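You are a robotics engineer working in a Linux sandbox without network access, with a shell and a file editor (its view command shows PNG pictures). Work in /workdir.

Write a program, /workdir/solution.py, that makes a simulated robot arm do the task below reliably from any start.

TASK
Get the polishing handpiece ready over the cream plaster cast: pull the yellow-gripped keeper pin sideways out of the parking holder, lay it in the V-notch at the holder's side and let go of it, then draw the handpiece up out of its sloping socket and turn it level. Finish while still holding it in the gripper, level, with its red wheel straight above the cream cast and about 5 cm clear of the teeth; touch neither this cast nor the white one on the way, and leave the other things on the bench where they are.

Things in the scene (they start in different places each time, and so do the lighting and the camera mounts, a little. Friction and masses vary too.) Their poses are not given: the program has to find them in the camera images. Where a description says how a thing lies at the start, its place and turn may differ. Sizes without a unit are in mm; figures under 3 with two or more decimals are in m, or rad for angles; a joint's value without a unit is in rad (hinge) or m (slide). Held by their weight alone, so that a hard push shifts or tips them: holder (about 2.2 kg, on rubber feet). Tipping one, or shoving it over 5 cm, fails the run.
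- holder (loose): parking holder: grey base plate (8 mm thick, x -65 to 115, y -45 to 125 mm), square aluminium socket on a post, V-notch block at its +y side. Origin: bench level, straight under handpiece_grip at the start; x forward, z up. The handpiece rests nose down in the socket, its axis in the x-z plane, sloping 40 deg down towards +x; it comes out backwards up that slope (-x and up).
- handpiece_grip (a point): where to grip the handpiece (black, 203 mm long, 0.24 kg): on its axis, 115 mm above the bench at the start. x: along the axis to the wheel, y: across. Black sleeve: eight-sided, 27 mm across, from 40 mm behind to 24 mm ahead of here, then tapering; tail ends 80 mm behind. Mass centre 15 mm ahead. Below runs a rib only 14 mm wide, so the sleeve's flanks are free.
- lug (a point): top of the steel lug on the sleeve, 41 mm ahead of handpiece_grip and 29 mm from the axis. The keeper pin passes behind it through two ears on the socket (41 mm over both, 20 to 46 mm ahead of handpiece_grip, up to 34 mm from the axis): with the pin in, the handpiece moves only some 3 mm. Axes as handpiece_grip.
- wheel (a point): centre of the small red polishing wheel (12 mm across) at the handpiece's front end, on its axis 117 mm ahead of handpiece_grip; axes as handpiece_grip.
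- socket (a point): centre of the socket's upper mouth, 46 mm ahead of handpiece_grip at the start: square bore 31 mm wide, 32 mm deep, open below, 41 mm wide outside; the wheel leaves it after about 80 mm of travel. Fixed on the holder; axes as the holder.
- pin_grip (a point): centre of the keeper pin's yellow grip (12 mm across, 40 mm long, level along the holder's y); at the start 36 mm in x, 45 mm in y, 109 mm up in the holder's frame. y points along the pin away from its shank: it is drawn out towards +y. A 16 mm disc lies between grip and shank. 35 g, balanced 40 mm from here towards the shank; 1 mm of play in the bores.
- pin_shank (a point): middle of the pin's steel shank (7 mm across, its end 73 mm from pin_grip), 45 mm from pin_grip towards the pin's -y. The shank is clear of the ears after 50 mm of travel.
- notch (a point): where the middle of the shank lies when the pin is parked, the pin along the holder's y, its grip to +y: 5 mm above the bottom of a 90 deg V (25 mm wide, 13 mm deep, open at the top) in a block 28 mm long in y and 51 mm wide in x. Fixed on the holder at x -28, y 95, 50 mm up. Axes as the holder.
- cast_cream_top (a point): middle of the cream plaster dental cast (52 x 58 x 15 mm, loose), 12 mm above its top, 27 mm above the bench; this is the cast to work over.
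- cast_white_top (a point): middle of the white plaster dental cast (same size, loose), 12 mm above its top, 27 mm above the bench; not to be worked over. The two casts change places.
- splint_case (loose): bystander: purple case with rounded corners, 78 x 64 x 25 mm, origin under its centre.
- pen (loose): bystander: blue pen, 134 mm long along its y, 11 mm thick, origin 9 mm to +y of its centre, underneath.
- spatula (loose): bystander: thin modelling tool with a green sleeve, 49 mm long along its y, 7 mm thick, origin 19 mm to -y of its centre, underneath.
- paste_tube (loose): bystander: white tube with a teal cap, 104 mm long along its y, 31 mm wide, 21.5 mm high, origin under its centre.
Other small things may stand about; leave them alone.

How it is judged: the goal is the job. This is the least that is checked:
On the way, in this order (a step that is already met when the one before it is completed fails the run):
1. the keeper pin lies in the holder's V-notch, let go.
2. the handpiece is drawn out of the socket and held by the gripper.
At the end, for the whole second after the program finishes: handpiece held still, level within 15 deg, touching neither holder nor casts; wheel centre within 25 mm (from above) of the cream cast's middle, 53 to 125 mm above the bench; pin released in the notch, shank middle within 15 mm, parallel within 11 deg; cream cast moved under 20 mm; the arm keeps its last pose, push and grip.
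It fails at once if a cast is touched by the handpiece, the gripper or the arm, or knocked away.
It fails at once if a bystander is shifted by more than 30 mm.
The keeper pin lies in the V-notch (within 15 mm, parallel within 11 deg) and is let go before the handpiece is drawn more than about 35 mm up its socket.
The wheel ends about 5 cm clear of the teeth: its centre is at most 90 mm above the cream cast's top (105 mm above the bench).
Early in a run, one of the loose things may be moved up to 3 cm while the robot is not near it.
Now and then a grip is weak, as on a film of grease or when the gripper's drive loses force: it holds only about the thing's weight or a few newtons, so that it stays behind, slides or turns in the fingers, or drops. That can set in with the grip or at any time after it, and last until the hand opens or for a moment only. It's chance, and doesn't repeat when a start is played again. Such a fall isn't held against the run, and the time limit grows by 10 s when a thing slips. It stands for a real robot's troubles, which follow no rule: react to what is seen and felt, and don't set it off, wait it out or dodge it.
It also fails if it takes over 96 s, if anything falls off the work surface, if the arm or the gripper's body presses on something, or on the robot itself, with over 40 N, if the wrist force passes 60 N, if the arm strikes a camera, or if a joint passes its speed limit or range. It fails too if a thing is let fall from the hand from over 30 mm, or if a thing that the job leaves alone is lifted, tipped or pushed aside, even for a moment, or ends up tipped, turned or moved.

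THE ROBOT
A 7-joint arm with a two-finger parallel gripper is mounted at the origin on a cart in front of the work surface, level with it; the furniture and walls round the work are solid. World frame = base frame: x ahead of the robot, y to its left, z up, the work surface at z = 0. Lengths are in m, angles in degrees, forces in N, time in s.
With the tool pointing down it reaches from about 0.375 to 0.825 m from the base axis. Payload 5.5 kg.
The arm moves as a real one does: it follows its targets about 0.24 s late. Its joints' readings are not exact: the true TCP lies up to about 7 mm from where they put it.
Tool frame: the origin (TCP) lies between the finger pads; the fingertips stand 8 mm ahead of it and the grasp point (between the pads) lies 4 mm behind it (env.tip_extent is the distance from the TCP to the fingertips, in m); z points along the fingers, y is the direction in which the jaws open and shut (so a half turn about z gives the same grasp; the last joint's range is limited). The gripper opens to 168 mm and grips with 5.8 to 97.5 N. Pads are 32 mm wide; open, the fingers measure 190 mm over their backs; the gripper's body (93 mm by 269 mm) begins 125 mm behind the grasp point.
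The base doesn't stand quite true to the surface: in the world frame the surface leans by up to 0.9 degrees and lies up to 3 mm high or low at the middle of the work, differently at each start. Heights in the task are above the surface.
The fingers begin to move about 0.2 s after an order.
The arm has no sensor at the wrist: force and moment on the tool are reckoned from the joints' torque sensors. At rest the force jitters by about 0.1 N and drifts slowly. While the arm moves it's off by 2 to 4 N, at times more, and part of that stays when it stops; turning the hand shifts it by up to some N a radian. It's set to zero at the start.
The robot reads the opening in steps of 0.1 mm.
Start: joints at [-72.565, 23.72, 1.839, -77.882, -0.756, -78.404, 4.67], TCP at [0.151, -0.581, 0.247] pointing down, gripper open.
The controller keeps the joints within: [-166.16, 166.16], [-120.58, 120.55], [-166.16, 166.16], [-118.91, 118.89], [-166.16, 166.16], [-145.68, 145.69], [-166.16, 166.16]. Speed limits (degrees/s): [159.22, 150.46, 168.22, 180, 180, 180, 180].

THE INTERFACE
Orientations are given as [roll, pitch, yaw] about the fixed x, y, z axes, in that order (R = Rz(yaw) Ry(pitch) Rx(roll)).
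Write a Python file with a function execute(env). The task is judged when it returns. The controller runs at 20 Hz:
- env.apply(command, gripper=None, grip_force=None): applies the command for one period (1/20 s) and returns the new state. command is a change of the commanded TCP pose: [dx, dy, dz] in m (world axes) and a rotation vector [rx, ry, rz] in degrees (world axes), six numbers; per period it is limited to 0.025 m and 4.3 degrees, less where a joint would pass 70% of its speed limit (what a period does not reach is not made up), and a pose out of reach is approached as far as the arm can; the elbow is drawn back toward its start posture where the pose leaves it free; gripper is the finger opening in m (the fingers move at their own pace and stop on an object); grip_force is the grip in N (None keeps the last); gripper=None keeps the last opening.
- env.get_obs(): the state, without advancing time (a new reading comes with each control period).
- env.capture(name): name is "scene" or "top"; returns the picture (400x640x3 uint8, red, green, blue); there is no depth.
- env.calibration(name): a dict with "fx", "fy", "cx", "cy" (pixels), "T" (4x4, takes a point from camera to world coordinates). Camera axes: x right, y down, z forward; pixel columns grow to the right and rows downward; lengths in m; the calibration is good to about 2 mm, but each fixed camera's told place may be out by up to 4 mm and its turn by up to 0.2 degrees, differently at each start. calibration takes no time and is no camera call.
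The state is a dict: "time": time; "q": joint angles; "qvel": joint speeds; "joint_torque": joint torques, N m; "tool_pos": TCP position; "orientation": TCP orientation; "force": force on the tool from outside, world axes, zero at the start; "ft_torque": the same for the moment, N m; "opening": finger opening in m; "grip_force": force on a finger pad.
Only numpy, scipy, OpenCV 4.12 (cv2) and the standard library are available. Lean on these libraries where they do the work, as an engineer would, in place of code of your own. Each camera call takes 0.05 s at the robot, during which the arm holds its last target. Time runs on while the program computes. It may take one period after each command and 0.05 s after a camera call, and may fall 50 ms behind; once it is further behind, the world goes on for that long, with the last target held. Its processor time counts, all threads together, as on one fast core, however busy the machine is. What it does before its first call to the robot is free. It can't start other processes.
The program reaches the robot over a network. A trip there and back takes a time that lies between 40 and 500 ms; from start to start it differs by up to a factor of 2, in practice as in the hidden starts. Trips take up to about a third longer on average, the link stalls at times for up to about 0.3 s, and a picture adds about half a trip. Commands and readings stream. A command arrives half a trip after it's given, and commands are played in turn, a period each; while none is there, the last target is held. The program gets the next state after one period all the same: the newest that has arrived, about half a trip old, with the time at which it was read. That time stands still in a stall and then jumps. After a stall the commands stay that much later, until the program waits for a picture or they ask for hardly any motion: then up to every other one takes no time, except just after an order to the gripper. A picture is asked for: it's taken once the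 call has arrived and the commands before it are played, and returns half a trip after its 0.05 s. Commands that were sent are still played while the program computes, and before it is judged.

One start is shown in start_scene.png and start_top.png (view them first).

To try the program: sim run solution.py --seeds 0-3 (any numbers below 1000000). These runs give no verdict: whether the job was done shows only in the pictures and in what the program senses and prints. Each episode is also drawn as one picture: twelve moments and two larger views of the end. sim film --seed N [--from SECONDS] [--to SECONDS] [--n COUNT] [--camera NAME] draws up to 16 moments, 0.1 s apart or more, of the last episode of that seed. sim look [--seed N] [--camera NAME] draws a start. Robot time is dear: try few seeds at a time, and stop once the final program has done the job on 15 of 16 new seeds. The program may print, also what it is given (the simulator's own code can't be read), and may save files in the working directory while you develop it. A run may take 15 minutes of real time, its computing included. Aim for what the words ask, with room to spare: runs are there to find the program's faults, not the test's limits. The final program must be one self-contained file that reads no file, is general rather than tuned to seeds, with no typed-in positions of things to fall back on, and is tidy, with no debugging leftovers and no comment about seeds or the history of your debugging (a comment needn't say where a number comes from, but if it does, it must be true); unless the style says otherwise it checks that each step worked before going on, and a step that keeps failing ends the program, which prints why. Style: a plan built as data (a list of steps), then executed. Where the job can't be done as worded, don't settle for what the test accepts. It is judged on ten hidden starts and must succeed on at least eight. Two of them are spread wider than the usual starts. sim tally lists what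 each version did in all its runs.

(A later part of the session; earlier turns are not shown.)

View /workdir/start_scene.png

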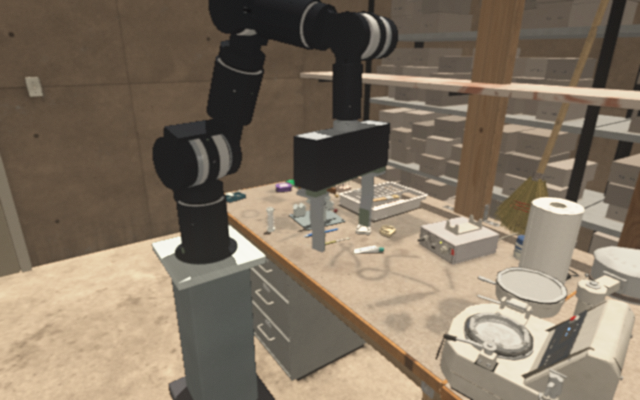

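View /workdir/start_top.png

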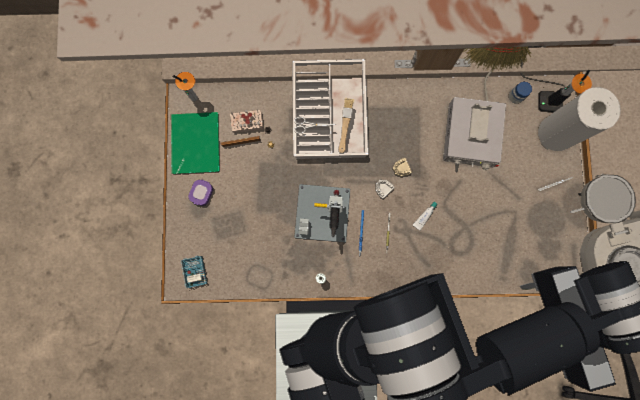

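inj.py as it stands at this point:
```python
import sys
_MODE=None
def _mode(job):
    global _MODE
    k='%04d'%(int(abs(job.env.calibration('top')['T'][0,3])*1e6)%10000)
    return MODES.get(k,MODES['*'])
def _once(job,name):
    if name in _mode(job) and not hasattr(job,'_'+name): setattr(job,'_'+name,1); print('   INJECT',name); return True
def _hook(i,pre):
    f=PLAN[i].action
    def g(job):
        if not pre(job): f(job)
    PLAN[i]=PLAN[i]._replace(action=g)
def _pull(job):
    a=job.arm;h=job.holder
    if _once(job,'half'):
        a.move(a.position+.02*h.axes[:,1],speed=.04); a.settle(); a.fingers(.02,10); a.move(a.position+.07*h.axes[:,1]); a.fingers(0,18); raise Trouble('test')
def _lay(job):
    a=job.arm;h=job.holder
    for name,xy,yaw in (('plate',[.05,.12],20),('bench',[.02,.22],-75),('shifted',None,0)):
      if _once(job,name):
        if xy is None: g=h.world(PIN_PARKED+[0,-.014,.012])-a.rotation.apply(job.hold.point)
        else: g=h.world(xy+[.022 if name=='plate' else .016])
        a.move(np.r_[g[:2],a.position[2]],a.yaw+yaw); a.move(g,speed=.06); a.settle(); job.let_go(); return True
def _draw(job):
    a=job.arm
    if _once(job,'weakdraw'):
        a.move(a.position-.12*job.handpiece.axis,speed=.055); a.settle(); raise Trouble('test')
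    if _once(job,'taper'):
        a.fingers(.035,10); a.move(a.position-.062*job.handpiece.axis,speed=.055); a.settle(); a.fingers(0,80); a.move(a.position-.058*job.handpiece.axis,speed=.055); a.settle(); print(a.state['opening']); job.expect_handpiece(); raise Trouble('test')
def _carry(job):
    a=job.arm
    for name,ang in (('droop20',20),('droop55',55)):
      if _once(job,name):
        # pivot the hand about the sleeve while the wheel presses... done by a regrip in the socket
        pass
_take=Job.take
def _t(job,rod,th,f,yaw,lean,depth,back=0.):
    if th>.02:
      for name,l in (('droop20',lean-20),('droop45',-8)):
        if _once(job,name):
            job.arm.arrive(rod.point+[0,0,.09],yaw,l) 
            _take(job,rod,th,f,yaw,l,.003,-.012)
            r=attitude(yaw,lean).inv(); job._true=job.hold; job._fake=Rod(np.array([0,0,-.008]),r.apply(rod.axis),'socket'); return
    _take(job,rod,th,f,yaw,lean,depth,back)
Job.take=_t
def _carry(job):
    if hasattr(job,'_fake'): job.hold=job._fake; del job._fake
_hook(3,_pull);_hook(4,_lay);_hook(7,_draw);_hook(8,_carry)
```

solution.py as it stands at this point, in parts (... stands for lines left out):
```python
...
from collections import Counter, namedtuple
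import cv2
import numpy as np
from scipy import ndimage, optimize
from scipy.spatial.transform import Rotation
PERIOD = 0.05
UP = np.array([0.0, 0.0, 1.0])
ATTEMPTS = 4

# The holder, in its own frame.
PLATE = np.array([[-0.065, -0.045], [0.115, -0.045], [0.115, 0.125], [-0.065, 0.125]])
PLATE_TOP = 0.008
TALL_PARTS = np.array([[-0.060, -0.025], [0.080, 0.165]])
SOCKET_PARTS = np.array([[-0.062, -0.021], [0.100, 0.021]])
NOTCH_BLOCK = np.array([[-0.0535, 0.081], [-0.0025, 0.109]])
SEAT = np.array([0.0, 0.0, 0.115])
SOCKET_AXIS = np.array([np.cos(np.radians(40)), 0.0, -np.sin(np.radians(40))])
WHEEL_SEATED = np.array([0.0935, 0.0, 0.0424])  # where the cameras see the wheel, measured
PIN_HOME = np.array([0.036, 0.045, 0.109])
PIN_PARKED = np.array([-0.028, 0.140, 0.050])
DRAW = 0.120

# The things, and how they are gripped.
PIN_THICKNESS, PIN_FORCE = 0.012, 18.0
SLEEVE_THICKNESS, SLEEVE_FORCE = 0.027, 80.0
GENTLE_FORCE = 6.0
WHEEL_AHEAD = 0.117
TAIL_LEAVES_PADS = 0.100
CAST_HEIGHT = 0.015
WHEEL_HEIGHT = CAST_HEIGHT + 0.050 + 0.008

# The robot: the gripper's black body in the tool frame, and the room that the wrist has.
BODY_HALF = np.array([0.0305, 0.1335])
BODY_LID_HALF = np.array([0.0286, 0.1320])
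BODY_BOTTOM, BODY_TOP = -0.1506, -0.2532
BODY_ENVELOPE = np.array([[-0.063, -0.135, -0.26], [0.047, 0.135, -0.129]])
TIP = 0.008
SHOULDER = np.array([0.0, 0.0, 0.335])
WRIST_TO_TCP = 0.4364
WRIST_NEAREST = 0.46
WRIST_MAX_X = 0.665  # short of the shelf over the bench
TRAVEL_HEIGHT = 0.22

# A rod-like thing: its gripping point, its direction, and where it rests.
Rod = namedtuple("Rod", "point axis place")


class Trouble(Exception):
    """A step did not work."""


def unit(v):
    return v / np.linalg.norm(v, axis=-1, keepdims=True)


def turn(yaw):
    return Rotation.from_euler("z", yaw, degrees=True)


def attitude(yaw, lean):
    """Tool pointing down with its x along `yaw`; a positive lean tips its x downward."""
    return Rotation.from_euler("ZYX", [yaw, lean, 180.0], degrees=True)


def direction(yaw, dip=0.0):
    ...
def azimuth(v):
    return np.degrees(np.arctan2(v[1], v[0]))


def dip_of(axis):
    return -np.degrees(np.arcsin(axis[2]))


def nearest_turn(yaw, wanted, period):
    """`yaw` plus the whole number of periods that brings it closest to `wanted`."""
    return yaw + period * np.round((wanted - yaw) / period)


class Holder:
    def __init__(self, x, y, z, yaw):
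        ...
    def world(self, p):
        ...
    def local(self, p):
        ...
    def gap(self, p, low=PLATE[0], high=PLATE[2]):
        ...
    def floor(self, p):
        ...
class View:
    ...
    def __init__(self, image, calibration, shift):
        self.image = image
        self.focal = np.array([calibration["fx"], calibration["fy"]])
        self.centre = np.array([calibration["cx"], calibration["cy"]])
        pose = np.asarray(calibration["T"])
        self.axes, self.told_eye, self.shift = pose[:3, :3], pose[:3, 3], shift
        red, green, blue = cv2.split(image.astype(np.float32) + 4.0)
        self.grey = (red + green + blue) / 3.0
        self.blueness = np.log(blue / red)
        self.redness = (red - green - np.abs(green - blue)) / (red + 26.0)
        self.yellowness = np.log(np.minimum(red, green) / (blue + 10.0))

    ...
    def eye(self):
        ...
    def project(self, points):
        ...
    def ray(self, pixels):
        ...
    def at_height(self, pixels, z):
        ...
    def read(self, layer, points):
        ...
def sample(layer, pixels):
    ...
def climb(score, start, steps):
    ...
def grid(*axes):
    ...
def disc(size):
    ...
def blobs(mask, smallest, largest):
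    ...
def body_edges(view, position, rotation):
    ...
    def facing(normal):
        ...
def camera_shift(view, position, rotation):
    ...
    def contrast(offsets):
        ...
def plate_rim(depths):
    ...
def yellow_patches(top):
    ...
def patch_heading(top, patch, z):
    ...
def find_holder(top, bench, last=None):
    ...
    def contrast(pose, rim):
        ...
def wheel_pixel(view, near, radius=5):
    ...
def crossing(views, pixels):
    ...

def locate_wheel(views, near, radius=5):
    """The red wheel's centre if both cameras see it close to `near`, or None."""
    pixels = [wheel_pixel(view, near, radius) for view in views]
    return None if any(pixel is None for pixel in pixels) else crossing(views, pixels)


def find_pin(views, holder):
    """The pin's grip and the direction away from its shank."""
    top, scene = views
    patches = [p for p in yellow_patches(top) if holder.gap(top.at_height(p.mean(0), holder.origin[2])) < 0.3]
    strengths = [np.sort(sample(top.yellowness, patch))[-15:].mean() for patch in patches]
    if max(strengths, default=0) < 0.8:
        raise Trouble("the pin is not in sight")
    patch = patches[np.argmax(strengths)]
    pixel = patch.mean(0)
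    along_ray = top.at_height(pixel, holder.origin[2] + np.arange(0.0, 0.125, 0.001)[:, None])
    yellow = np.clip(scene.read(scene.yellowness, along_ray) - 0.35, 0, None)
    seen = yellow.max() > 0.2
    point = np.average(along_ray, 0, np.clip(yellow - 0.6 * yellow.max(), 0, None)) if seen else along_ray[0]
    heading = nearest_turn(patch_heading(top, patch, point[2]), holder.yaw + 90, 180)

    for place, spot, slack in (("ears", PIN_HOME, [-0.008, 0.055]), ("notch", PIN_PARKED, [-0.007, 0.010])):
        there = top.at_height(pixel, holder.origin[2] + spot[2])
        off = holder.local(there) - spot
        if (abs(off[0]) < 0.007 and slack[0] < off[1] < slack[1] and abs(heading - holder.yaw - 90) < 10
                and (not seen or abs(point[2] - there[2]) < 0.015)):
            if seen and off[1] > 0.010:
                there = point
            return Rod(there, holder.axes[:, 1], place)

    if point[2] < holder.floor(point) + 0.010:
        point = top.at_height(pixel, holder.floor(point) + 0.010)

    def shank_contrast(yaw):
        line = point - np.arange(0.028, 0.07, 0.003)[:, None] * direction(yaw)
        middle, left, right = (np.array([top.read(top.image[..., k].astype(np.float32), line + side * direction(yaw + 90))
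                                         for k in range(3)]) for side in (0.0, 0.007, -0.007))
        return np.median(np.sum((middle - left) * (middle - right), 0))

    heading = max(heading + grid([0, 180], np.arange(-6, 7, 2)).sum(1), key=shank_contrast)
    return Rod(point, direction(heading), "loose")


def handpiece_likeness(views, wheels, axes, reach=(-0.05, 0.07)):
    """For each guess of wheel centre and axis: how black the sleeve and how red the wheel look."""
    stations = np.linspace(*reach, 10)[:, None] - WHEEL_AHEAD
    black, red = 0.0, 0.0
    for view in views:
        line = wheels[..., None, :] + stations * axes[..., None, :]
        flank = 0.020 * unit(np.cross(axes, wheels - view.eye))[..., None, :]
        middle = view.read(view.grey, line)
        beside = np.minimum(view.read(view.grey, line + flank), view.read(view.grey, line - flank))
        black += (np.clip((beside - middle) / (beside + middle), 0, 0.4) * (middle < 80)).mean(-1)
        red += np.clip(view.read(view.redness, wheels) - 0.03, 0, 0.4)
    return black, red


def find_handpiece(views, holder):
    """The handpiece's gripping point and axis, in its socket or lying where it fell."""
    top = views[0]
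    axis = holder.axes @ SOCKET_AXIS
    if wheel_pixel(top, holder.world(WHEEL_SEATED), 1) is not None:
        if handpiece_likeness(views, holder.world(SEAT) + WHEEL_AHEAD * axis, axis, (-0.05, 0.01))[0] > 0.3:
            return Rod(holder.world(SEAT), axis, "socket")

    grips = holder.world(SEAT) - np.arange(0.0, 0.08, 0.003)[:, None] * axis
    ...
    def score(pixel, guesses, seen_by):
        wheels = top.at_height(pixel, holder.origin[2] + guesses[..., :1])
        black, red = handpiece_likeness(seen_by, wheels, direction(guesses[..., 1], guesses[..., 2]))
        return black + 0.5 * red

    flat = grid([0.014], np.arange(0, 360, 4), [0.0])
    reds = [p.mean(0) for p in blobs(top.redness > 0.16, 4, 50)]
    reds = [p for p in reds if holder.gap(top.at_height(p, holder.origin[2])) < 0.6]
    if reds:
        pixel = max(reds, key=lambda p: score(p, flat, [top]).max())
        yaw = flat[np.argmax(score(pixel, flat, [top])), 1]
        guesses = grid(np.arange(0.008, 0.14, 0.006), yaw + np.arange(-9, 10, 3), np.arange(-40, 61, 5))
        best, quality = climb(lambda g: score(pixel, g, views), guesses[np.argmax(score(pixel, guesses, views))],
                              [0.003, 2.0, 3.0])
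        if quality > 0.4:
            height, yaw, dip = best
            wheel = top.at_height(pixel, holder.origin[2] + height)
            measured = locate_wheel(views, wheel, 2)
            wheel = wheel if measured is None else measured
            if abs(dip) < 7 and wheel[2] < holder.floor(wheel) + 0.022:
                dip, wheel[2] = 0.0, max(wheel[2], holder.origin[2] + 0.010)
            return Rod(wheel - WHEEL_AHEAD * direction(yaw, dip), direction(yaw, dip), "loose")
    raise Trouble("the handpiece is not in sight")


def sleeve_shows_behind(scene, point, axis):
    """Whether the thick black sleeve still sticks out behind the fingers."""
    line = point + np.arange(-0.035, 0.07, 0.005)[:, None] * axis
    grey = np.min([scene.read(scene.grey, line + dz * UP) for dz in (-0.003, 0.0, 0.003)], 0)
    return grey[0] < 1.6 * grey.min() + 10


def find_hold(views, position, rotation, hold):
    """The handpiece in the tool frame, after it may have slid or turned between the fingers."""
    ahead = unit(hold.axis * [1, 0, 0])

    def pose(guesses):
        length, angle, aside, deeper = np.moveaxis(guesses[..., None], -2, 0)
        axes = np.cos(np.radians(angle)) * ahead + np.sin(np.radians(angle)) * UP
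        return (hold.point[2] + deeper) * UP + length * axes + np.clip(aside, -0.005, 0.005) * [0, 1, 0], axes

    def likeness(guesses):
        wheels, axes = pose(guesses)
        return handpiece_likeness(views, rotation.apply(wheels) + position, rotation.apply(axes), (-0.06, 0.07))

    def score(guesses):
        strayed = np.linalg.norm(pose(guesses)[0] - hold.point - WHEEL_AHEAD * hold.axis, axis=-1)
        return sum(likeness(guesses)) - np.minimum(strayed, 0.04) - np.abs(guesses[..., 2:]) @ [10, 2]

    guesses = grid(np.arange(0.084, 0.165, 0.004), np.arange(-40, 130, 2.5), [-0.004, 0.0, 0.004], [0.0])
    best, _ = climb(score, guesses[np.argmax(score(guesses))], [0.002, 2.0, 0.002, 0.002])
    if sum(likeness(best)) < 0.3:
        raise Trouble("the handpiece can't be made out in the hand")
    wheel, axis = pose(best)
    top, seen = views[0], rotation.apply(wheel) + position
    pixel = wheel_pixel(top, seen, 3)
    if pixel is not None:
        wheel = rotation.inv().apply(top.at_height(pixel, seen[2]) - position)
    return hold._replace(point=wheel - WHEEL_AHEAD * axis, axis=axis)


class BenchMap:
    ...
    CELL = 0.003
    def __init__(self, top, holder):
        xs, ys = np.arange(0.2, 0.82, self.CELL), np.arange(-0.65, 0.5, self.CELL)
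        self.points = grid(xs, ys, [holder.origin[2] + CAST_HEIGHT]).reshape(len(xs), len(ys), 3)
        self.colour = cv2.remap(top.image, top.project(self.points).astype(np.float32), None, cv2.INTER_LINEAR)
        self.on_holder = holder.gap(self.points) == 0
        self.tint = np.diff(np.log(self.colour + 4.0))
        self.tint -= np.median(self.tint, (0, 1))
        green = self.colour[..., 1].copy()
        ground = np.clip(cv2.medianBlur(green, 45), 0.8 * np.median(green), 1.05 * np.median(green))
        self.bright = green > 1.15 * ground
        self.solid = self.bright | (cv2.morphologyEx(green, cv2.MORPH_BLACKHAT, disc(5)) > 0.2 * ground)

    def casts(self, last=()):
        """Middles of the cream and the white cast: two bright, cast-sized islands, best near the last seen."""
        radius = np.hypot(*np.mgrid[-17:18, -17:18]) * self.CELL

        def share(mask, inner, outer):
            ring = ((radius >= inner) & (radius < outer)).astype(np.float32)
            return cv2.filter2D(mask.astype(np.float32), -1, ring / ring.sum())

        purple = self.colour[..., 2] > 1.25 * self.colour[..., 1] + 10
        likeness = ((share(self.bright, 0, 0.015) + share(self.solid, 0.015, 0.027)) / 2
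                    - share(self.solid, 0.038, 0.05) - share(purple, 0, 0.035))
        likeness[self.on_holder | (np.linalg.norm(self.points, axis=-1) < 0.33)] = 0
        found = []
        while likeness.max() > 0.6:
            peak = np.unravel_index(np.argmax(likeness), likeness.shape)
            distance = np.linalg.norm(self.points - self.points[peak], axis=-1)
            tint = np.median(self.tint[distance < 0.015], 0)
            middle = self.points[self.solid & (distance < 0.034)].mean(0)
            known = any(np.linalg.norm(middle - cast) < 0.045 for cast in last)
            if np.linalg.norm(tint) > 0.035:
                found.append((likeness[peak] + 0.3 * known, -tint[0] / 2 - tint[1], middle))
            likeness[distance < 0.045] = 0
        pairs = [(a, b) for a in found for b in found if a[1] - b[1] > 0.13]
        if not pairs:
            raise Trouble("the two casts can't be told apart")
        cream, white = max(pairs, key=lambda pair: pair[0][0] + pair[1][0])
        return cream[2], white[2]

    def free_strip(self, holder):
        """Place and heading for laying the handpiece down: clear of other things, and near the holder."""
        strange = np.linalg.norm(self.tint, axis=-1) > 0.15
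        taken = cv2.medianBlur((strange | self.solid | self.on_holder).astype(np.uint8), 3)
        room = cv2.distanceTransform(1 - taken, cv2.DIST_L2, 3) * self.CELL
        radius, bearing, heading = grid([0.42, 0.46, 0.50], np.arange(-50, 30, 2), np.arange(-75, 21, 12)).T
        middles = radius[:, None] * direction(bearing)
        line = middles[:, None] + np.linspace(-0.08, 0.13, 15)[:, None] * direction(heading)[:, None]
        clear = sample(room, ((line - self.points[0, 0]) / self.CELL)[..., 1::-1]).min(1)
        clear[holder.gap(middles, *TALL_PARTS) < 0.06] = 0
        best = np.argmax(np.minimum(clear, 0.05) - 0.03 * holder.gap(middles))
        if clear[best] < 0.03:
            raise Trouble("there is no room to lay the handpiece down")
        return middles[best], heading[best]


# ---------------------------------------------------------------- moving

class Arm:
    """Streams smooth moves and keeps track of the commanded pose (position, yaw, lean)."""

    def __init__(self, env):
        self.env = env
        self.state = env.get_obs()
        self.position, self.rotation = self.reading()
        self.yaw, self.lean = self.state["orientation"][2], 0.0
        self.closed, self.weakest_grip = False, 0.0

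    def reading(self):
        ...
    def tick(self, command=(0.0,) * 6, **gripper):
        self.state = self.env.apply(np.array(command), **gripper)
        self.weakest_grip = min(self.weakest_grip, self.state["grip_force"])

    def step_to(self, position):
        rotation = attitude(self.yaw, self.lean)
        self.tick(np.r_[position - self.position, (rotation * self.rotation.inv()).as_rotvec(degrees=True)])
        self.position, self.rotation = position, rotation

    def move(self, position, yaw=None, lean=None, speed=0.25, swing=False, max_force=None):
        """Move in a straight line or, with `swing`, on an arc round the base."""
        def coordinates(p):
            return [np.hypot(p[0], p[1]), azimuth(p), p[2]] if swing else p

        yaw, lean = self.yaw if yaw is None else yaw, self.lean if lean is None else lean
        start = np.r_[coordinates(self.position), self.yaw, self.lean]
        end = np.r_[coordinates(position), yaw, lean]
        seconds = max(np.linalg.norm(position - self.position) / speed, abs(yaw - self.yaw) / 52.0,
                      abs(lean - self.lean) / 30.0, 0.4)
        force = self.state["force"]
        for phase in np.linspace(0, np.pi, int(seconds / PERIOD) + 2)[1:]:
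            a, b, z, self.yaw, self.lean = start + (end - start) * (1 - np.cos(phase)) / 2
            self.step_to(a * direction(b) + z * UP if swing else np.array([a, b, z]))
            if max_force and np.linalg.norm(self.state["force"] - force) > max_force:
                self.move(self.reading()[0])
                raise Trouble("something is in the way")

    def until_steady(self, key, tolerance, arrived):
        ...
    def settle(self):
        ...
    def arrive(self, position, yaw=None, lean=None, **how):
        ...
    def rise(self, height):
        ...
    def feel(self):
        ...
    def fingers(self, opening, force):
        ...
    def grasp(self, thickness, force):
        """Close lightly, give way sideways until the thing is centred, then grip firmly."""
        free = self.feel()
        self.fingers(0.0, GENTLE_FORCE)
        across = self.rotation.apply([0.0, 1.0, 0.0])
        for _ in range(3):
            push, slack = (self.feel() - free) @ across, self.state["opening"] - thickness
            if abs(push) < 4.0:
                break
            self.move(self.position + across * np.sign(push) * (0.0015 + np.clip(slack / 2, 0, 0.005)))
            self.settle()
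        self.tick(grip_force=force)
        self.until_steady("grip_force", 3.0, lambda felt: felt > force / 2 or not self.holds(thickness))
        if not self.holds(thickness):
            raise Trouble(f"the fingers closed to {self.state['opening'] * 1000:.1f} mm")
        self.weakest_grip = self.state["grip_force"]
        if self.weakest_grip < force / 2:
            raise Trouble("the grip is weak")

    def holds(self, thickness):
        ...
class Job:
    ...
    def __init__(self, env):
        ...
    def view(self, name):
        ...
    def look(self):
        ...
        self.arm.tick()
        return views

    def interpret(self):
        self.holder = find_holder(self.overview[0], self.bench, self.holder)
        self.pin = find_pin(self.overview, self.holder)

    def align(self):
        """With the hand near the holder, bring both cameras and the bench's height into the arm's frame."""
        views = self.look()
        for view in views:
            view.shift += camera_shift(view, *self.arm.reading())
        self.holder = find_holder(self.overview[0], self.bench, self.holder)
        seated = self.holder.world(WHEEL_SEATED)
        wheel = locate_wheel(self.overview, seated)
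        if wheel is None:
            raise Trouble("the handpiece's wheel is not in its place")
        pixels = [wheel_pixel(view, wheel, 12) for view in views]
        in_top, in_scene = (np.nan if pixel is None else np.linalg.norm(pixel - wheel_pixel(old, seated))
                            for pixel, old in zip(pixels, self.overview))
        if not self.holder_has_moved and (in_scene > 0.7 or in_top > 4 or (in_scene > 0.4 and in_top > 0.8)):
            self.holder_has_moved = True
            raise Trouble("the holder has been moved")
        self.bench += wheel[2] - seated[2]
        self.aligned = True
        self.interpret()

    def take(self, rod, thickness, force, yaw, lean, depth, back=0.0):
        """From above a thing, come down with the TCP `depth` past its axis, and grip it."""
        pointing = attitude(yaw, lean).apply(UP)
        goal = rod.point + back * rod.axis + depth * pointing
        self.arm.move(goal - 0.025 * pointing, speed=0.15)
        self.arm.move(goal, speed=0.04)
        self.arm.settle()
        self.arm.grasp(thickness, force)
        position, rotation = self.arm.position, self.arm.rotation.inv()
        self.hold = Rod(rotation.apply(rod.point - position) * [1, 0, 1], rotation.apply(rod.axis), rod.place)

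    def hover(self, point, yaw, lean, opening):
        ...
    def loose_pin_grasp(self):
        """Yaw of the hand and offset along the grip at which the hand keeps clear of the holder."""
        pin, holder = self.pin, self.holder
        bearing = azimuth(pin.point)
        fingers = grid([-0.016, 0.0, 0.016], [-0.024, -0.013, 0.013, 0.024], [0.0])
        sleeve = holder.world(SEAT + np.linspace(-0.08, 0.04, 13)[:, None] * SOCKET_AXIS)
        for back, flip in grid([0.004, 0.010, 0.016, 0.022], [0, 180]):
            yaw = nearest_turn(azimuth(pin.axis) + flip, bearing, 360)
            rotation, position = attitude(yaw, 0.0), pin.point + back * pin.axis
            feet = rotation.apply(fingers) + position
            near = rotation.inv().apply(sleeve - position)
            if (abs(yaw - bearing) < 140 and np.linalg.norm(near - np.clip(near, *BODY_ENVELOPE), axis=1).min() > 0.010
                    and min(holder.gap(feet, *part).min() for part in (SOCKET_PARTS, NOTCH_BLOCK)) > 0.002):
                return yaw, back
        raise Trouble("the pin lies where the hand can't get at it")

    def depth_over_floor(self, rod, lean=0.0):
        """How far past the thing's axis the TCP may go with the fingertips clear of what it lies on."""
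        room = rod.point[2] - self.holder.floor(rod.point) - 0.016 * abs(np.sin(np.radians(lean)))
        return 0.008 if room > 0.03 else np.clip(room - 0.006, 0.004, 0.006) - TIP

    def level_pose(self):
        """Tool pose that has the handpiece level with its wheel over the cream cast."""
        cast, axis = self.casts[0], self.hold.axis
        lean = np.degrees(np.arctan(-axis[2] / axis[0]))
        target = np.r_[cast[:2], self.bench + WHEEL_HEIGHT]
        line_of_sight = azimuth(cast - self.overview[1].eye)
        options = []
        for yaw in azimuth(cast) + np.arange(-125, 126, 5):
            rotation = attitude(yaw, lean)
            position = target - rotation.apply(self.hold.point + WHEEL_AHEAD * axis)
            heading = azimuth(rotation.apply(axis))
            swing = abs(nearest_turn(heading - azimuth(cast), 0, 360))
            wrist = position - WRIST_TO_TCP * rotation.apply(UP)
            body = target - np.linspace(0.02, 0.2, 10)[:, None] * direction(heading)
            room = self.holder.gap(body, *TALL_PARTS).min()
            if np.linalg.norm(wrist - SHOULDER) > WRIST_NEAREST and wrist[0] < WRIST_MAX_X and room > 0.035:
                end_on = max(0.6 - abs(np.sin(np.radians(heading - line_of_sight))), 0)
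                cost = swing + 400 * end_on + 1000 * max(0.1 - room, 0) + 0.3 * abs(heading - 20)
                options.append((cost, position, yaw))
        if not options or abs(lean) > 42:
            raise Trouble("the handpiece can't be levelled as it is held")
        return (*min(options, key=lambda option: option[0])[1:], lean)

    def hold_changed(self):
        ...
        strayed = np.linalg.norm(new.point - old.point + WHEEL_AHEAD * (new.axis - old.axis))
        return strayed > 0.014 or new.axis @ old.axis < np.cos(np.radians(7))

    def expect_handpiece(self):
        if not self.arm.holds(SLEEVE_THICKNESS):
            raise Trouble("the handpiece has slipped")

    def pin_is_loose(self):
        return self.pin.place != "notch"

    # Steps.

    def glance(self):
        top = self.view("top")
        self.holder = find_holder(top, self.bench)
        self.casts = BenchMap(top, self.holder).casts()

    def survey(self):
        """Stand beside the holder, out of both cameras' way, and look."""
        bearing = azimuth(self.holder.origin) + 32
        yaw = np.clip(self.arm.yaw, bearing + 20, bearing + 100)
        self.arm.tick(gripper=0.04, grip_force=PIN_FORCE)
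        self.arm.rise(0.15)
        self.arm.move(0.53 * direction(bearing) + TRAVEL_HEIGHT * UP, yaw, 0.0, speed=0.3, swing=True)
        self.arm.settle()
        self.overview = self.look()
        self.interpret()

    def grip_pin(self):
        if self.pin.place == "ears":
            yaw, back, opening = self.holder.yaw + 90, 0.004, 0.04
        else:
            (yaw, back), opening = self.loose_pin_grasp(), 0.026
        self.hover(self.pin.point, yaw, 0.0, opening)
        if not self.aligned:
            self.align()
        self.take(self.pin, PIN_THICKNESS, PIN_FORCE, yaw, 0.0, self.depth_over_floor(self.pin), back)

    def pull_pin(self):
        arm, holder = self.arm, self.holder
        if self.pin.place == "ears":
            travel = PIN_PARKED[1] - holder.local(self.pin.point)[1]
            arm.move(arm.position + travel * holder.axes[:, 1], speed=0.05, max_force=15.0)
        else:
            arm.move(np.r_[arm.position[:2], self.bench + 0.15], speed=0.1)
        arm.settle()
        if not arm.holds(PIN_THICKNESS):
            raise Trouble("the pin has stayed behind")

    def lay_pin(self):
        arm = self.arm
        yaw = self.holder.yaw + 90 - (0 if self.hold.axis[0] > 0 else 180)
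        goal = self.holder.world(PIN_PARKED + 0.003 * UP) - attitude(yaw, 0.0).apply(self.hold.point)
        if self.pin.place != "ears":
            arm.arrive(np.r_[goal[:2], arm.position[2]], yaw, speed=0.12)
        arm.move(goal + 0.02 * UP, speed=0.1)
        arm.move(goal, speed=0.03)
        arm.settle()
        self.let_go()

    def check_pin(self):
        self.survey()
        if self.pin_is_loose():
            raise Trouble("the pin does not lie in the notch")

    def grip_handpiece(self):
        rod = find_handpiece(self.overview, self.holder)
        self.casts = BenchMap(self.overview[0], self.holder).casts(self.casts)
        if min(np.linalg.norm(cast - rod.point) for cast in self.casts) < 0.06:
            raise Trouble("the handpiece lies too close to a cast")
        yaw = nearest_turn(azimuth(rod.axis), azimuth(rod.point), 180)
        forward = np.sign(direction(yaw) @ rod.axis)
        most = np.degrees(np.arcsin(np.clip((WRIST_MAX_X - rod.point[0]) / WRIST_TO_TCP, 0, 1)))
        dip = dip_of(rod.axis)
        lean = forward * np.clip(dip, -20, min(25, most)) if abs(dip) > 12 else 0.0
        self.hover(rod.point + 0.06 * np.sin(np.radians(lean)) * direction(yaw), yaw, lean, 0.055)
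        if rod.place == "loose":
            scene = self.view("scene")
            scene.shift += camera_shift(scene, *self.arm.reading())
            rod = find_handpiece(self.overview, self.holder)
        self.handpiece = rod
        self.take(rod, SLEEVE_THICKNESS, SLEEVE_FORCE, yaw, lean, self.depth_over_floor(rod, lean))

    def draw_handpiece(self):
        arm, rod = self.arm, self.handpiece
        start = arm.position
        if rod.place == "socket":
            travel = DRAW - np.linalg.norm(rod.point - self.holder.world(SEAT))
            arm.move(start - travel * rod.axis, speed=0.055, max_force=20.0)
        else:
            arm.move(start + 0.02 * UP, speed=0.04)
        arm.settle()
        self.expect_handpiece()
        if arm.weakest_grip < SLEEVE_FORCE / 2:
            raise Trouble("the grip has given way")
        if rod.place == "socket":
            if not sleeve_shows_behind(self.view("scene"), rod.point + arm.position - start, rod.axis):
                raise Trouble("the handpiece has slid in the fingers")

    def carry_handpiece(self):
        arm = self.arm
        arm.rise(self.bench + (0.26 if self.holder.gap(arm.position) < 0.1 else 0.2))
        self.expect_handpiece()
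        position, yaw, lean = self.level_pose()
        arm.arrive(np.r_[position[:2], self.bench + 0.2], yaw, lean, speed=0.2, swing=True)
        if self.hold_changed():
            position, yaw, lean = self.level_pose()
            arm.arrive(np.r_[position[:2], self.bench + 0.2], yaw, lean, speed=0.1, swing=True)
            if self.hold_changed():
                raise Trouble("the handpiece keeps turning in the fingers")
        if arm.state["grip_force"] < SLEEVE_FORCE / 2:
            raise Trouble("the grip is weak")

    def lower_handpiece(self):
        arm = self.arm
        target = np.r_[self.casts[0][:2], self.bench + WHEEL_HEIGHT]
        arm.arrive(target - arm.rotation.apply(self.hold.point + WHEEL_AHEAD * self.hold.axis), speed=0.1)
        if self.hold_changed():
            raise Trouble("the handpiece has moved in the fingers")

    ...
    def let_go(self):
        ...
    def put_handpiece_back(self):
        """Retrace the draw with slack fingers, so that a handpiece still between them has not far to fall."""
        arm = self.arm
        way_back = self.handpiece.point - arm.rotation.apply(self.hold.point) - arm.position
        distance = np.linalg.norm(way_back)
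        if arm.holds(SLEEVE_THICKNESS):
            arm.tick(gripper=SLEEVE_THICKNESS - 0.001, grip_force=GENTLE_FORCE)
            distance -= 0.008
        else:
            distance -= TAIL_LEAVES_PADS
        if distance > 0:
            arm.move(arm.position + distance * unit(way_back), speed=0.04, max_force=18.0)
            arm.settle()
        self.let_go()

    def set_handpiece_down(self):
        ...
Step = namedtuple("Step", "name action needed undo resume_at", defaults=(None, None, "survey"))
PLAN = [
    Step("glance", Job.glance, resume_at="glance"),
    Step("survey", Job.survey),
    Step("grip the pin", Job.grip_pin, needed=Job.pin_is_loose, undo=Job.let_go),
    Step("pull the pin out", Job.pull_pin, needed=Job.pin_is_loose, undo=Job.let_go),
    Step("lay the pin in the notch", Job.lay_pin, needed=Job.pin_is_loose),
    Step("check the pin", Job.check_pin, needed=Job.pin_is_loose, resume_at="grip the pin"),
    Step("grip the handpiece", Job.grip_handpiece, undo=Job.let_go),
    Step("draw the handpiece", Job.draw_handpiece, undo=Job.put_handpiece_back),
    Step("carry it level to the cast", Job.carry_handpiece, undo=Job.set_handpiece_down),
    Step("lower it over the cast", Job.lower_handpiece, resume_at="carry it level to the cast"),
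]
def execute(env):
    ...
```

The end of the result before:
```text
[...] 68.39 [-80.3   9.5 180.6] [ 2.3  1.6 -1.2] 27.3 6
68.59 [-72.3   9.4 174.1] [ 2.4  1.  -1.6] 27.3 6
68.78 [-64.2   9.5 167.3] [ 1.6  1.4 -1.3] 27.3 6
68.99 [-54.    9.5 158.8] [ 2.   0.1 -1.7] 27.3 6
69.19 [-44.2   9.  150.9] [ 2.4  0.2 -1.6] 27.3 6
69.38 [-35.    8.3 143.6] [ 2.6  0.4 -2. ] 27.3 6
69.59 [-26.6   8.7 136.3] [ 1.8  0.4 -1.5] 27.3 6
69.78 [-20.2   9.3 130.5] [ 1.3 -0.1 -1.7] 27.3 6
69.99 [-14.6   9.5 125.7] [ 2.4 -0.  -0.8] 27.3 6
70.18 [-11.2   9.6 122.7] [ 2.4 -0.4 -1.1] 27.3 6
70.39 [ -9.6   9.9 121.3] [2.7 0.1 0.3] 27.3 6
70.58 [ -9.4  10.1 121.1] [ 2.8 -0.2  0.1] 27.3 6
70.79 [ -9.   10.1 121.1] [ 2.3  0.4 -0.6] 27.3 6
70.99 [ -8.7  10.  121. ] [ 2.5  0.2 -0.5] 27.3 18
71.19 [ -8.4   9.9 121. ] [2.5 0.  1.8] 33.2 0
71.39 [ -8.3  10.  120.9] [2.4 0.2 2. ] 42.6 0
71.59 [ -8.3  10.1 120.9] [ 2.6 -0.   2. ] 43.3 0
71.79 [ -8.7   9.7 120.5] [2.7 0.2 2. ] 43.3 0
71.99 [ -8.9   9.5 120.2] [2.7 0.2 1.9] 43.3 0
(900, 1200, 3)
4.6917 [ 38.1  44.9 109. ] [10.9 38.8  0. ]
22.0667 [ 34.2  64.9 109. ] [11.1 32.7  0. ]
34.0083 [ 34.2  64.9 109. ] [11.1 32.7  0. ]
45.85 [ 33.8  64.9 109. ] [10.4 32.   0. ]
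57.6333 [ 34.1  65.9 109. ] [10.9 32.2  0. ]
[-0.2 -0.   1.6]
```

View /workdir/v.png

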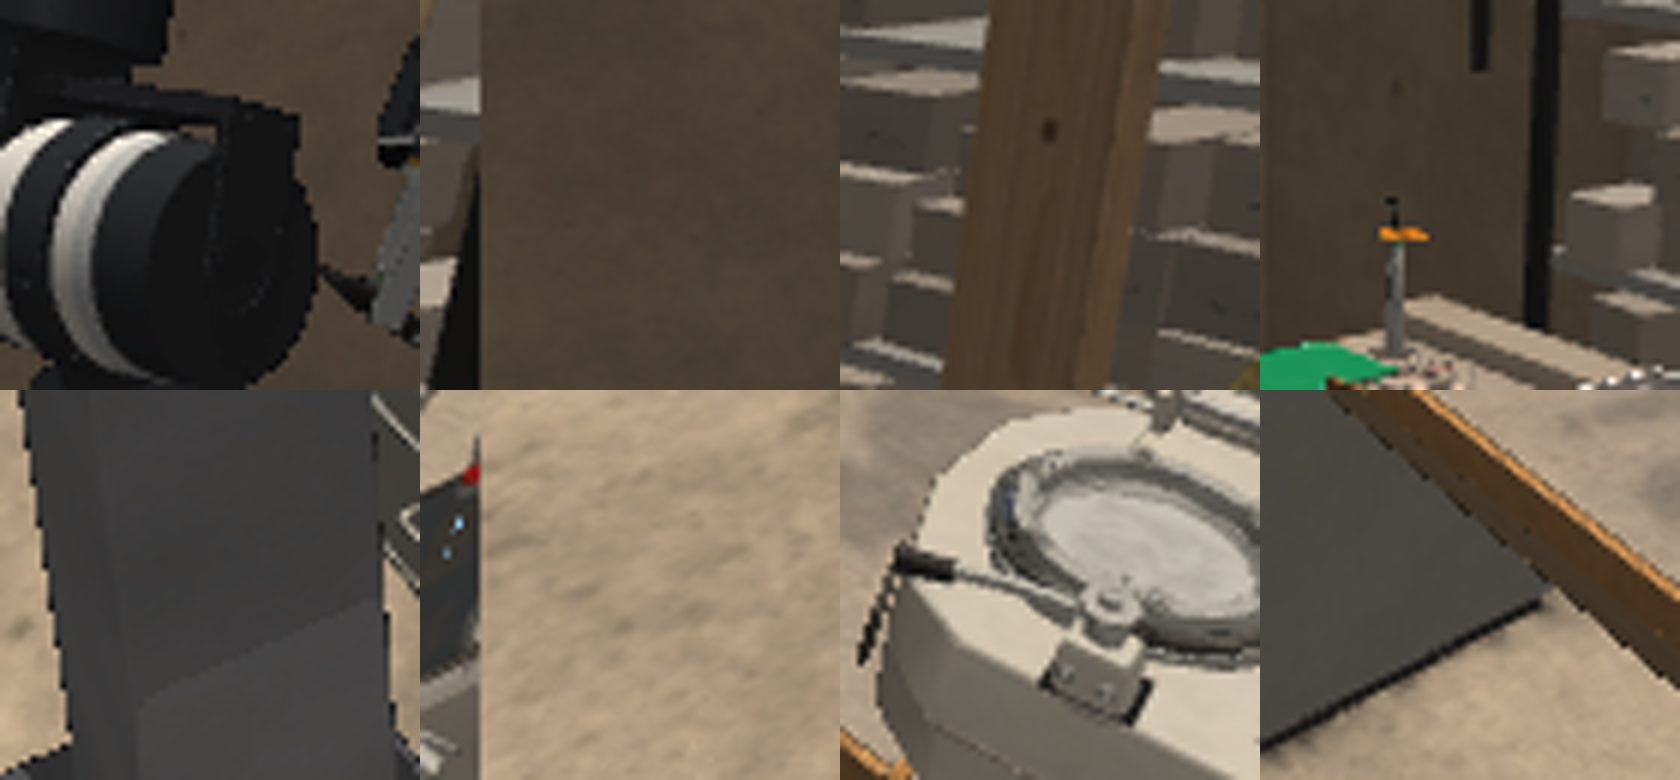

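```bash
cd /workdir; python3 - <<'E'
s=open('solution.py').read()
def rep(a,b):
    global s
    assert s.count(a)==1,(s.count(a),a); s=s.replace(a,b)
def between(a,b,new):
    global s
    s=s[:s.index(a)]+new+s[s.index(b):]
rep("DRAW = 0.120","PIN_EAR = np.array([0.036, 0.018, 0.109])\nPIN_DROOP = 32.0  # of a half-drawn pin that hangs in one ear, measured\nDRAW = 0.140")
rep("WHEEL_AHEAD = 0.117\n","PIN_REACH = 0.073\nWHEEL_AHEAD = 0.117\n")
between("def sleeve_shows_behind","def find_hold(","")
rep("np.arange(0.084, 0.165, 0.004)","np.arange(0.084, 0.178, 0.004)")
between("def find_pin(","def handpiece_likeness",'''def find_pin(views, holder):
    """The middle of the pin's grip and the direction away from its shank."""
    top, scene = views
    bench = holder.origin[2]
    patches = [p for p in yellow_patches(top) if holder.gap(top.at_height(p.mean(0), bench)) < 0.3]
    strengths = [np.sort(sample(top.yellowness, patch))[-15:].mean() for patch in patches]
    if max(strengths, default=0) < 0.8:
        raise Trouble("the pin is not in sight")
    patch = patches[np.argmax(strengths)]
    pixel = patch.mean(0)
    ray = top.at_height(pixel, bench + np.arange(0.0, 0.125, 0.001)[:, None])
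    yellow = np.clip(scene.read(scene.yellowness, ray) - 0.35, 0, None)
    seen = yellow.max() > 0.25
    point = np.average(ray, 0, np.clip(yellow - 0.6 * yellow.max(), 0, None)) if seen else ray[0]
    heading = nearest_turn(patch_heading(top, patch, point[2]), holder.yaw + 90, 180)
    aslant = abs(heading - holder.yaw - 90)

    def lies_at(there):
        return not seen or abs(point[2] - there[2]) < 0.012

    there = top.at_height(pixel, bench + PIN_PARKED[2])
    aside, along, _ = holder.local(there) - PIN_PARKED
    if abs(aside) < 0.007 and -0.007 < along < 0.010 and aslant < 10 and lies_at(there):
        return Rod(there, holder.axes[:, 1], "notch")
    there = top.at_height(pixel, bench + PIN_HOME[2])
    aside, along, _ = holder.local(there) - PIN_HOME
    if abs(aside) < 0.007 and -0.008 < along < 0.012 and aslant < 10:
        return Rod(there, holder.axes[:, 1], "ears")
    for _ in range(2):
        sag = (holder.local(there)[1] - PIN_EAR[1]) * np.tan(np.radians(PIN_DROOP))
        there = top.at_height(pixel, bench + PIN_EAR[2] - sag)
    hanging = there - holder.world(PIN_EAR)
    if abs(aside) < 0.018 and 0.012 <= along and np.linalg.norm(hanging) < PIN_REACH + 0.003 and lies_at(there):
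        return Rod(there, unit(hanging), "ears")

    if point[2] > holder.floor(point) + 0.025:
        axes = direction(*grid(np.arange(0, 360, 6), np.arange(0, -85, -5)).T)
        line = point + np.linspace(-0.017, 0.017, 7)[:, None] * axes[:, None]
        axis = axes[np.argmax(sum(np.log1p(np.clip(view.read(view.yellowness, line), 0, 1)).mean(1) for view in views))]
        if dip_of(axis) < -20:
            return Rod(point, axis, "loose")
    elif point[2] < holder.floor(point) + 0.010:
        point = top.at_height(pixel, holder.floor(point) + 0.010)

    def shank_contrast(yaw):
        line = point - np.arange(0.028, 0.07, 0.003)[:, None] * direction(yaw)
        middle, left, right = (np.array([top.read(layer, line + side * direction(yaw + 90)) for layer in top.layers])
                               for side in (0.0, 0.007, -0.007))
        return np.median(np.sum((middle - left) * (middle - right), 0))

    heading = max(heading + grid([0, 180], np.arange(-6, 7, 2)).sum(1), key=shank_contrast)
    return Rod(point, direction(heading), "loose")


''')
rep("red, green, blue = cv2.split(image.astype(np.float32) + 4.0)","self.layers = red, green, blue = cv2.split(image.astype(np.float32) + 4.0)")
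rep('''                dip, wheel[2] = 0.0, max(wheel[2], holder.origin[2] + 0.010)
''','''                point = wheel - WHEEL_AHEAD * direction(yaw)
                point[2] = holder.floor(point) + max(wheel[2] - holder.floor(wheel), 0.010)
                return Rod(point, unit(wheel - point), "loose")
''')
rep("np.clip(room - 0.006, 0.004, 0.006)","np.clip(room - 0.006, 0.004, 0.007)")
# casts
rep('''    def casts(self, last=()):
        """Middles of the cream and the white cast: two bright, cast-sized islands, best near the last seen."""''','''    def casts(self):
        """The cream and the white cast: two bright, cast-sized islands of different tint. None if not seen."""''')
rep('''            known = any(np.linalg.norm(middle - cast) < 0.045 for cast in last)
''','')
rep("likeness[peak] + 0.3 * known","likeness[peak]")
between("        pairs = [","    def free_strip",'''        pairs = [Casts(a[2], b[2], a[0] + b[0]) for a in found for b in found if a[1] - b[1] > 0.13]
        return max(pairs, key=lambda pair: pair.likeness, default=None)

''')
rep('''Rod = namedtuple("Rod", "point axis place")
''','''Rod = namedtuple("Rod", "point axis place")
Casts = namedtuple("Casts", "cream white likeness")
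''')
rep("0.8 * np.median(green)","0.6 * np.median(green)")
rep('''        self.casts = BenchMap(top, self.holder).casts()
''','''        self.update_casts(top)
''')
rep('''        self.overview = self.look()
        self.interpret()
''','''        self.overview = self.look()
        self.interpret()
        self.update_casts(self.overview[0])
''')
rep('''    def align(self):''','''    def update_casts(self, top):
        """Follow the cream cast if it has been moved; go by another spot only on a clearer sighting."""
        old, new = self.casts, BenchMap(top, self.holder).casts()
        if new and (not old or np.linalg.norm(new.cream - old.cream) < 0.045 or new.likeness > old.likeness):
            self.casts = new

    def align(self):''')
rep('''        self.casts = BenchMap(self.overview[0], self.holder).casts(self.casts)
        if min(np.linalg.norm(cast - rod.point) for cast in self.casts) < 0.06:''','''        if self.casts is None:
            raise Trouble("the two casts can't be told apart")
        if min(np.linalg.norm(cast - rod.point) for cast in (self.casts.cream, self.casts.white)) < 0.06:''')
s=s.replace("self.casts[0]","self.casts.cream")
# arm
rep("swing=False, max_force=None):","swing=False, max_force=np.inf, min_grip=-np.inf):")
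rep('''            if max_force and np.linalg.norm(self.state["force"] - force) > max_force:
                self.move(self.reading()[0])
                raise Trouble("something is in the way")
''','''            blocked = np.linalg.norm(self.state["force"] - force) > max_force
            if blocked or self.state["grip_force"] < min_grip:
                self.move(self.reading()[0])
                raise Trouble("something is in the way" if blocked else "the grip has given way")
''')
rep('''        self.closed, self.weakest_grip = False, 0.0
''','''        self.closed = False
''')
rep('''        self.weakest_grip = min(self.weakest_grip, self.state["grip_force"])
''','')
rep('''        self.weakest_grip = self.state["grip_force"]
        if self.weakest_grip < force / 2:''','''        if self.state["grip_force"] < force / 2:''')
rep('''            feet = rotation.apply(fingers) + position
''','''            feet = rotation.apply(fingers) + position
            parts = [SOCKET_PARTS] + [NOTCH_BLOCK] * int(holder.local(position)[2] < NOTCH_TOP + 0.018)
''')
rep("for part in (SOCKET_PARTS, NOTCH_BLOCK))","for part in parts)")
rep("SEAT = np.array([0.0, 0.0, 0.115])","NOTCH_TOP = 0.058\nSEAT = np.array([0.0, 0.0, 0.115])")
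between("    def grip_pin","    def check_pin",'''    def grip_pin(self):
        if self.pin.place == "ears":
            yaw, lean, back, opening = self.holder.yaw + 90, dip_of(self.pin.axis), 0.004, 0.04
        else:
            (yaw, back), lean, opening = self.loose_pin_grasp(), 0.0, 0.026
        self.hover(self.pin.point, yaw, lean, opening)
        if not self.aligned:
            self.align()
        self.take(self.pin, PIN_THICKNESS, PIN_FORCE, yaw, lean, back)

    def pull_pin(self):
        arm, holder = self.arm, self.holder
        if self.pin.place == "ears":
            travel = PIN_REACH + 0.012 - np.linalg.norm(self.pin.point - holder.world(PIN_EAR))
            arm.move(arm.position + travel * self.pin.axis, speed=0.04, max_force=15.0)
            x, _, z = holder.local(arm.position)
            arm.move(holder.world([x, PIN_PARKED[1], max(z, 0.095)]), speed=0.07)
        else:
            arm.move(np.r_[arm.position[:2], self.bench + 0.15], speed=0.1)
        arm.settle()
        if not arm.holds(PIN_THICKNESS):
            raise Trouble("the pin has stayed behind")

    def lay_pin(self):
        arm, axis = self.arm, self.hold.axis
        yaw = self.holder.yaw + (90 if axis[0] > 0 else -90)
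        lean = np.clip(levelling_lean(axis), -45, 45)
        goal = self.holder.world(PIN_PARKED + 0.003 * UP) - attitude(yaw, lean).apply(self.hold.point)
        if max(abs(yaw - arm.yaw), abs(lean - arm.lean)) > 1 or self.pin.place != "ears":
            arm.arrive(np.r_[goal[:2], arm.position[2]], yaw, lean, speed=0.12)
        arm.move(goal + 0.02 * UP, speed=0.1)
        arm.move(goal, speed=0.03)
        arm.settle()
        self.let_go()

''')
rep("lean = np.degrees(np.arctan(-axis[2] / axis[0]))","lean = levelling_lean(axis)")
rep("def nearest_turn",'''def levelling_lean(axis):
    """The lean at which a direction given in the tool frame is level."""
    return np.degrees(np.arctan(-axis[2] / axis[0]))


def nearest_turn''')
rep("def take(self, rod, thickness, force, yaw, lean, depth, back=0.0):\n        \"\"\"From above a thing, come down with the TCP `depth` past its axis, and grip it.\"\"\"","def take(self, rod, thickness, force, yaw, lean, back=0.0):\n        \"\"\"From above a thing, come down and grip it `back` along its axis from its gripping point.\"\"\"")
rep("+ depth * pointing","+ self.depth_over_floor(rod, lean) * pointing")
rep("def depth_over_floor(self, rod, lean=0.0)","def depth_over_floor(self, rod, lean)")
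rep("yaw, lean, self.depth_over_floor(rod, lean))","yaw, lean)")
between("    def draw_handpiece","    def carry_handpiece",'''    def draw_handpiece(self):
        arm, rod = self.arm, self.handpiece
        if rod.place == "socket":
            travel = DRAW - np.linalg.norm(rod.point - self.holder.world(SEAT))
            arm.move(arm.position - travel * rod.axis, speed=0.05, max_force=20.0, min_grip=SLEEVE_FORCE / 2)
        else:
            arm.move(arm.position + 0.02 * UP, speed=0.04)
        arm.settle()
        self.expect_handpiece()
        self.expect_firm_grip()

''')
rep('''        if arm.state["grip_force"] < SLEEVE_FORCE / 2:
            raise Trouble("the grip is weak")
''','''        self.expect_firm_grip()
''')
rep('''    def pin_is_loose''','''    def expect_firm_grip(self):
        if self.arm.state["grip_force"] < SLEEVE_FORCE / 2:
            raise Trouble("the grip is weak")

    def pin_is_loose''')
rep('''            arm.move(arm.position + distance * unit(way_back), speed=0.04''','''            if distance > 0.06:
                arm.move(arm.position + 0.003 * UP)
            arm.move(arm.position + distance * unit(way_back), speed=0.04''')
open('solution.py','w').write(s)
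t=open('inj.py').read()
t=t.replace("def _t(job,rod,th,f,yaw,lean,depth,back=0.)","def _t(job,rod,th,f,yaw,lean,back=0.)").replace("l,.003,-.012)","l,-.008)").replace("lean,depth,back)","lean,back)")
t=t.replace("a.move(a.position-.12*job.handpiece.axis,speed=.055); a.settle(); raise","a.move(a.position-.14*job.handpiece.axis,speed=.055); a.settle(); raise").replace("-.058*job","-.078*job")
t=t.replace("def _draw(job):\n    a=job.arm\n","def _draw(job):\n    a=job.arm\n    if _once(job,'slid'):\n        a.fingers(.035,10); a.move(a.position-.042*job.handpiece.axis,speed=.055); a.settle(); a.fingers(0,80); a.move(a.position-.098*job.handpiece.axis,speed=.055); a.settle(); job.expect_handpiece(); return True\n")
open('inj.py','w').write(t)
E
cat > t7.py <<'E'
import pickle,glob
from solution import *
np.set_printoptions(precision=1,suppress=True)
for f in sorted(glob.glob('data/r_*')):
    log,pics=pickle.load(open(f,'rb')); h=None
    for i,(n,im,c,o) in enumerate(pics):
        if n=='top' and (i==0 or (abs(np.hypot(*o['tool_pos'][:2])-.53)<.004 and abs(o['tool_pos'][2]-.22)<.004)):
            v=View(im,c,np.zeros(3)); h=find_holder(v,0,h); cs=BenchMap(v,h).casts(); s=''
            if i:
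                V=[v,View(pics[i+1][1],pics[i+1][2],np.zeros(3))]; p=find_pin(V,h); s=(p.place,h.local(p.point)*1e3,round(azimuth(p.axis)-h.yaw),round(dip_of(p.axis)))
            print(f[7:11],round(o['time']),cs and (cs.cream[:2]*1e3,cs.white[:2]*1e3,round(float(cs.likeness),2)),s)
E
python3 t7.py
```

```text
0161 0 (array([546.1, -62.2]), array([ 562.1, -164.2]), 1.59) 
0161 24 (array([546.2, -62.1]), array([ 562. , -163.9]), 1.6) ('notch', array([-27.1, 138.7,  50. ]), 90, 0)
0180 0 (array([ 587. , -279.4]), array([481. , -26.7]), 1.71) 
0180 23 (array([ 586.9, -279.4]), array([481. , -26.7]), 1.72) ('notch', array([-27.5, 137.7,  50. ]), 90, 0)
2322 0 (array([ 580.2, -367.7]), array([566.1, -75.4]), 1.81) 
2322 8 (array([ 580.1, -367.3]), array([566.3, -75.3]), 1.8) ('ears', array([ 36.9,  45.1, 109. ]), 90, 0)
2322 31 (array([ 580.1, -367.4]), array([566.4, -75.3]), 1.8) ('loose', array([-28.4, 136.5,  65.4]), 90, 0)
2326 0 (array([ 499.6, -275.6]), array([ 568.6, -401.8]), 1.7) 
2326 27 (array([ 499.8, -275.6]), array([ 568.6, -401.3]), 1.69) ('loose', array([ 57.5, 112.6,  18. ]), 112, 0)
2326 52 (array([ 499.9, -275.5]), array([ 568.6, -401.5]), 1.69) ('notch', array([-27.6, 143.9,  50. ]), 90, 0)
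2326 75 (array([ 499.8, -275.6]), array([ 568.6, -401.3]), 1.7) ('notch', array([-27.6, 143.9,  50. ]), 90, 0)
4234 0 (array([ 651.8, -209.6]), array([ 482.4, -217.3]), 1.78) 
4234 8 (array([ 651.5, -209.5]), array([ 482.3, -217.2]), 1.78) ('ears', array([ 38.2,  45.4, 109. ]), 90, 0)
4234 28 (array([ 651.8, -209.6]), array([ 482.3, -217.2]), 1.78) ('notch', array([-27.3, 139.7,  50. ]), 90, 0)
4333 0 (array([ 623.7, -252.5]), array([ 529.1, -218.3]), 1.85) 
4333 25 (array([ 623.7, -252.5]), array([ 529.1, -218.5]), 1.85) ('notch', array([-27.7, 138.8,  50. ]), 90, 0)
4640 0 (array([ 501.2, -159.5]), array([ 602.7, -166.3]), 1.75) 
4640 25 (array([ 501.1, -159.8]), array([ 602.7, -166.5]), 1.75) ('notch', array([-28.4, 138.6,  50. ]), 90, 0)
5967 0 (array([ 514. , -217.3]), array([ 647.5, -241.3]), 1.7) 
5967 23 (array([ 514.1, -217.3]), array([ 647.5, -241.3]), 1.69) ('notch', array([-27.5, 138.7,  50. ]), 90, 0)
7162 0 (array([ 577.2, -153.1]), array([ 559.7, -340.1]), 1.73) 
7162 24 (array([ 577.3, -152.9]), array([ 559.6, -340. ]), 1.73) ('notch', array([-27.4, 139.1,  50. ]), 90, 0)
7162 59 (array([ 577.3, -152.9]), array([ 559.9, -340. ]), 1.74) ('notch', array([-27.5, 138.6,  50. ]), 90, 0)
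7640 0 (array([ 539.7, -300.3]), array([ 485.4, -136. ]), 1.75) 
7640 25 (array([ 539.7, -300.3]), array([ 485.3, -136. ]), 1.76) ('loose', array([-27.7,  91.3,  73.1]), -106, -35)
7640 28 (array([ 539.8, -300.3]), array([ 485. , -136.1]), 1.75) ('loose', array([-27.7,  91.2,  73.3]), -106, -35)
7640 30 (array([ 539.6, -300.2]), array([ 485.5, -135.9]), 1.76) ('loose', array([-27.7,  91.1,  73.3]), -106, -35)
7640 33 (array([ 539.9, -300.4]), array([ 485.5, -135.9]), 1.74) ('loose', array([-27.7,  91.2,  73.3]), -106, -35)
8981 0 (array([ 634.5, -226.6]), array([ 555.2, -258.7]), 1.89) 
8981 22 (array([ 634.6, -226.6]), array([ 555.1, -258.6]), 1.89) ('ears', array([38.3, 66.9, 78.5]), 87, 32)
8981 34 (array([ 634.5, -226.7]), array([ 555.1, -258.4]), 1.9) ('ears', array([38.3, 66.8, 78.5]), 87, 32)
8981 46 (array([ 634.5, -226.8]), array([ 555.1, -258.6]), 1.89) ('ears', array([38. , 66.9, 78.5]), 88, 32)
8981 58 (array([ 634.6, -226.6]), array([ 555.1, -258.6]), 1.89) ('ears', array([38.3, 67.9, 77.9]), 87, 32)
9154 0 (array([ 649. , -249.4]), array([ 585.5, -147.1]), 1.85) 
9154 27 (array([ 649.1, -249.3]), array([ 585.6, -147. ]), 1.84) ('loose', array([ 15.2, 216.4,  10. ]), 17, 0)
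9154 48 (array([ 649.1, -249.1]), array([ 585.6, -147. ]), 1.84) ('notch', array([-28.5, 137.6,  50. ]), 90, 0)
9154 69 (array([ 648.9, -249.1]), array([ 585.6, -147.1]), 1.85) ('notch', array([-28.7, 138. ,  50. ]), 90, 0)
9154 83 (array([ 649. , -249.2]), array([ 585.4, -147.1]), 1.84) ('notch', array([-28.6, 138. ,  50. ]), 90, 0)
9794 0 (array([502.4, -97.6]), array([ 561.6, -257.8]), 1.75) 
9794 23 (array([502.3, -97.9]), array([ 561.5, -257.8]), 1.75) ('notch', array([-27.9, 138.8,  50. ]), 90, 0)
```

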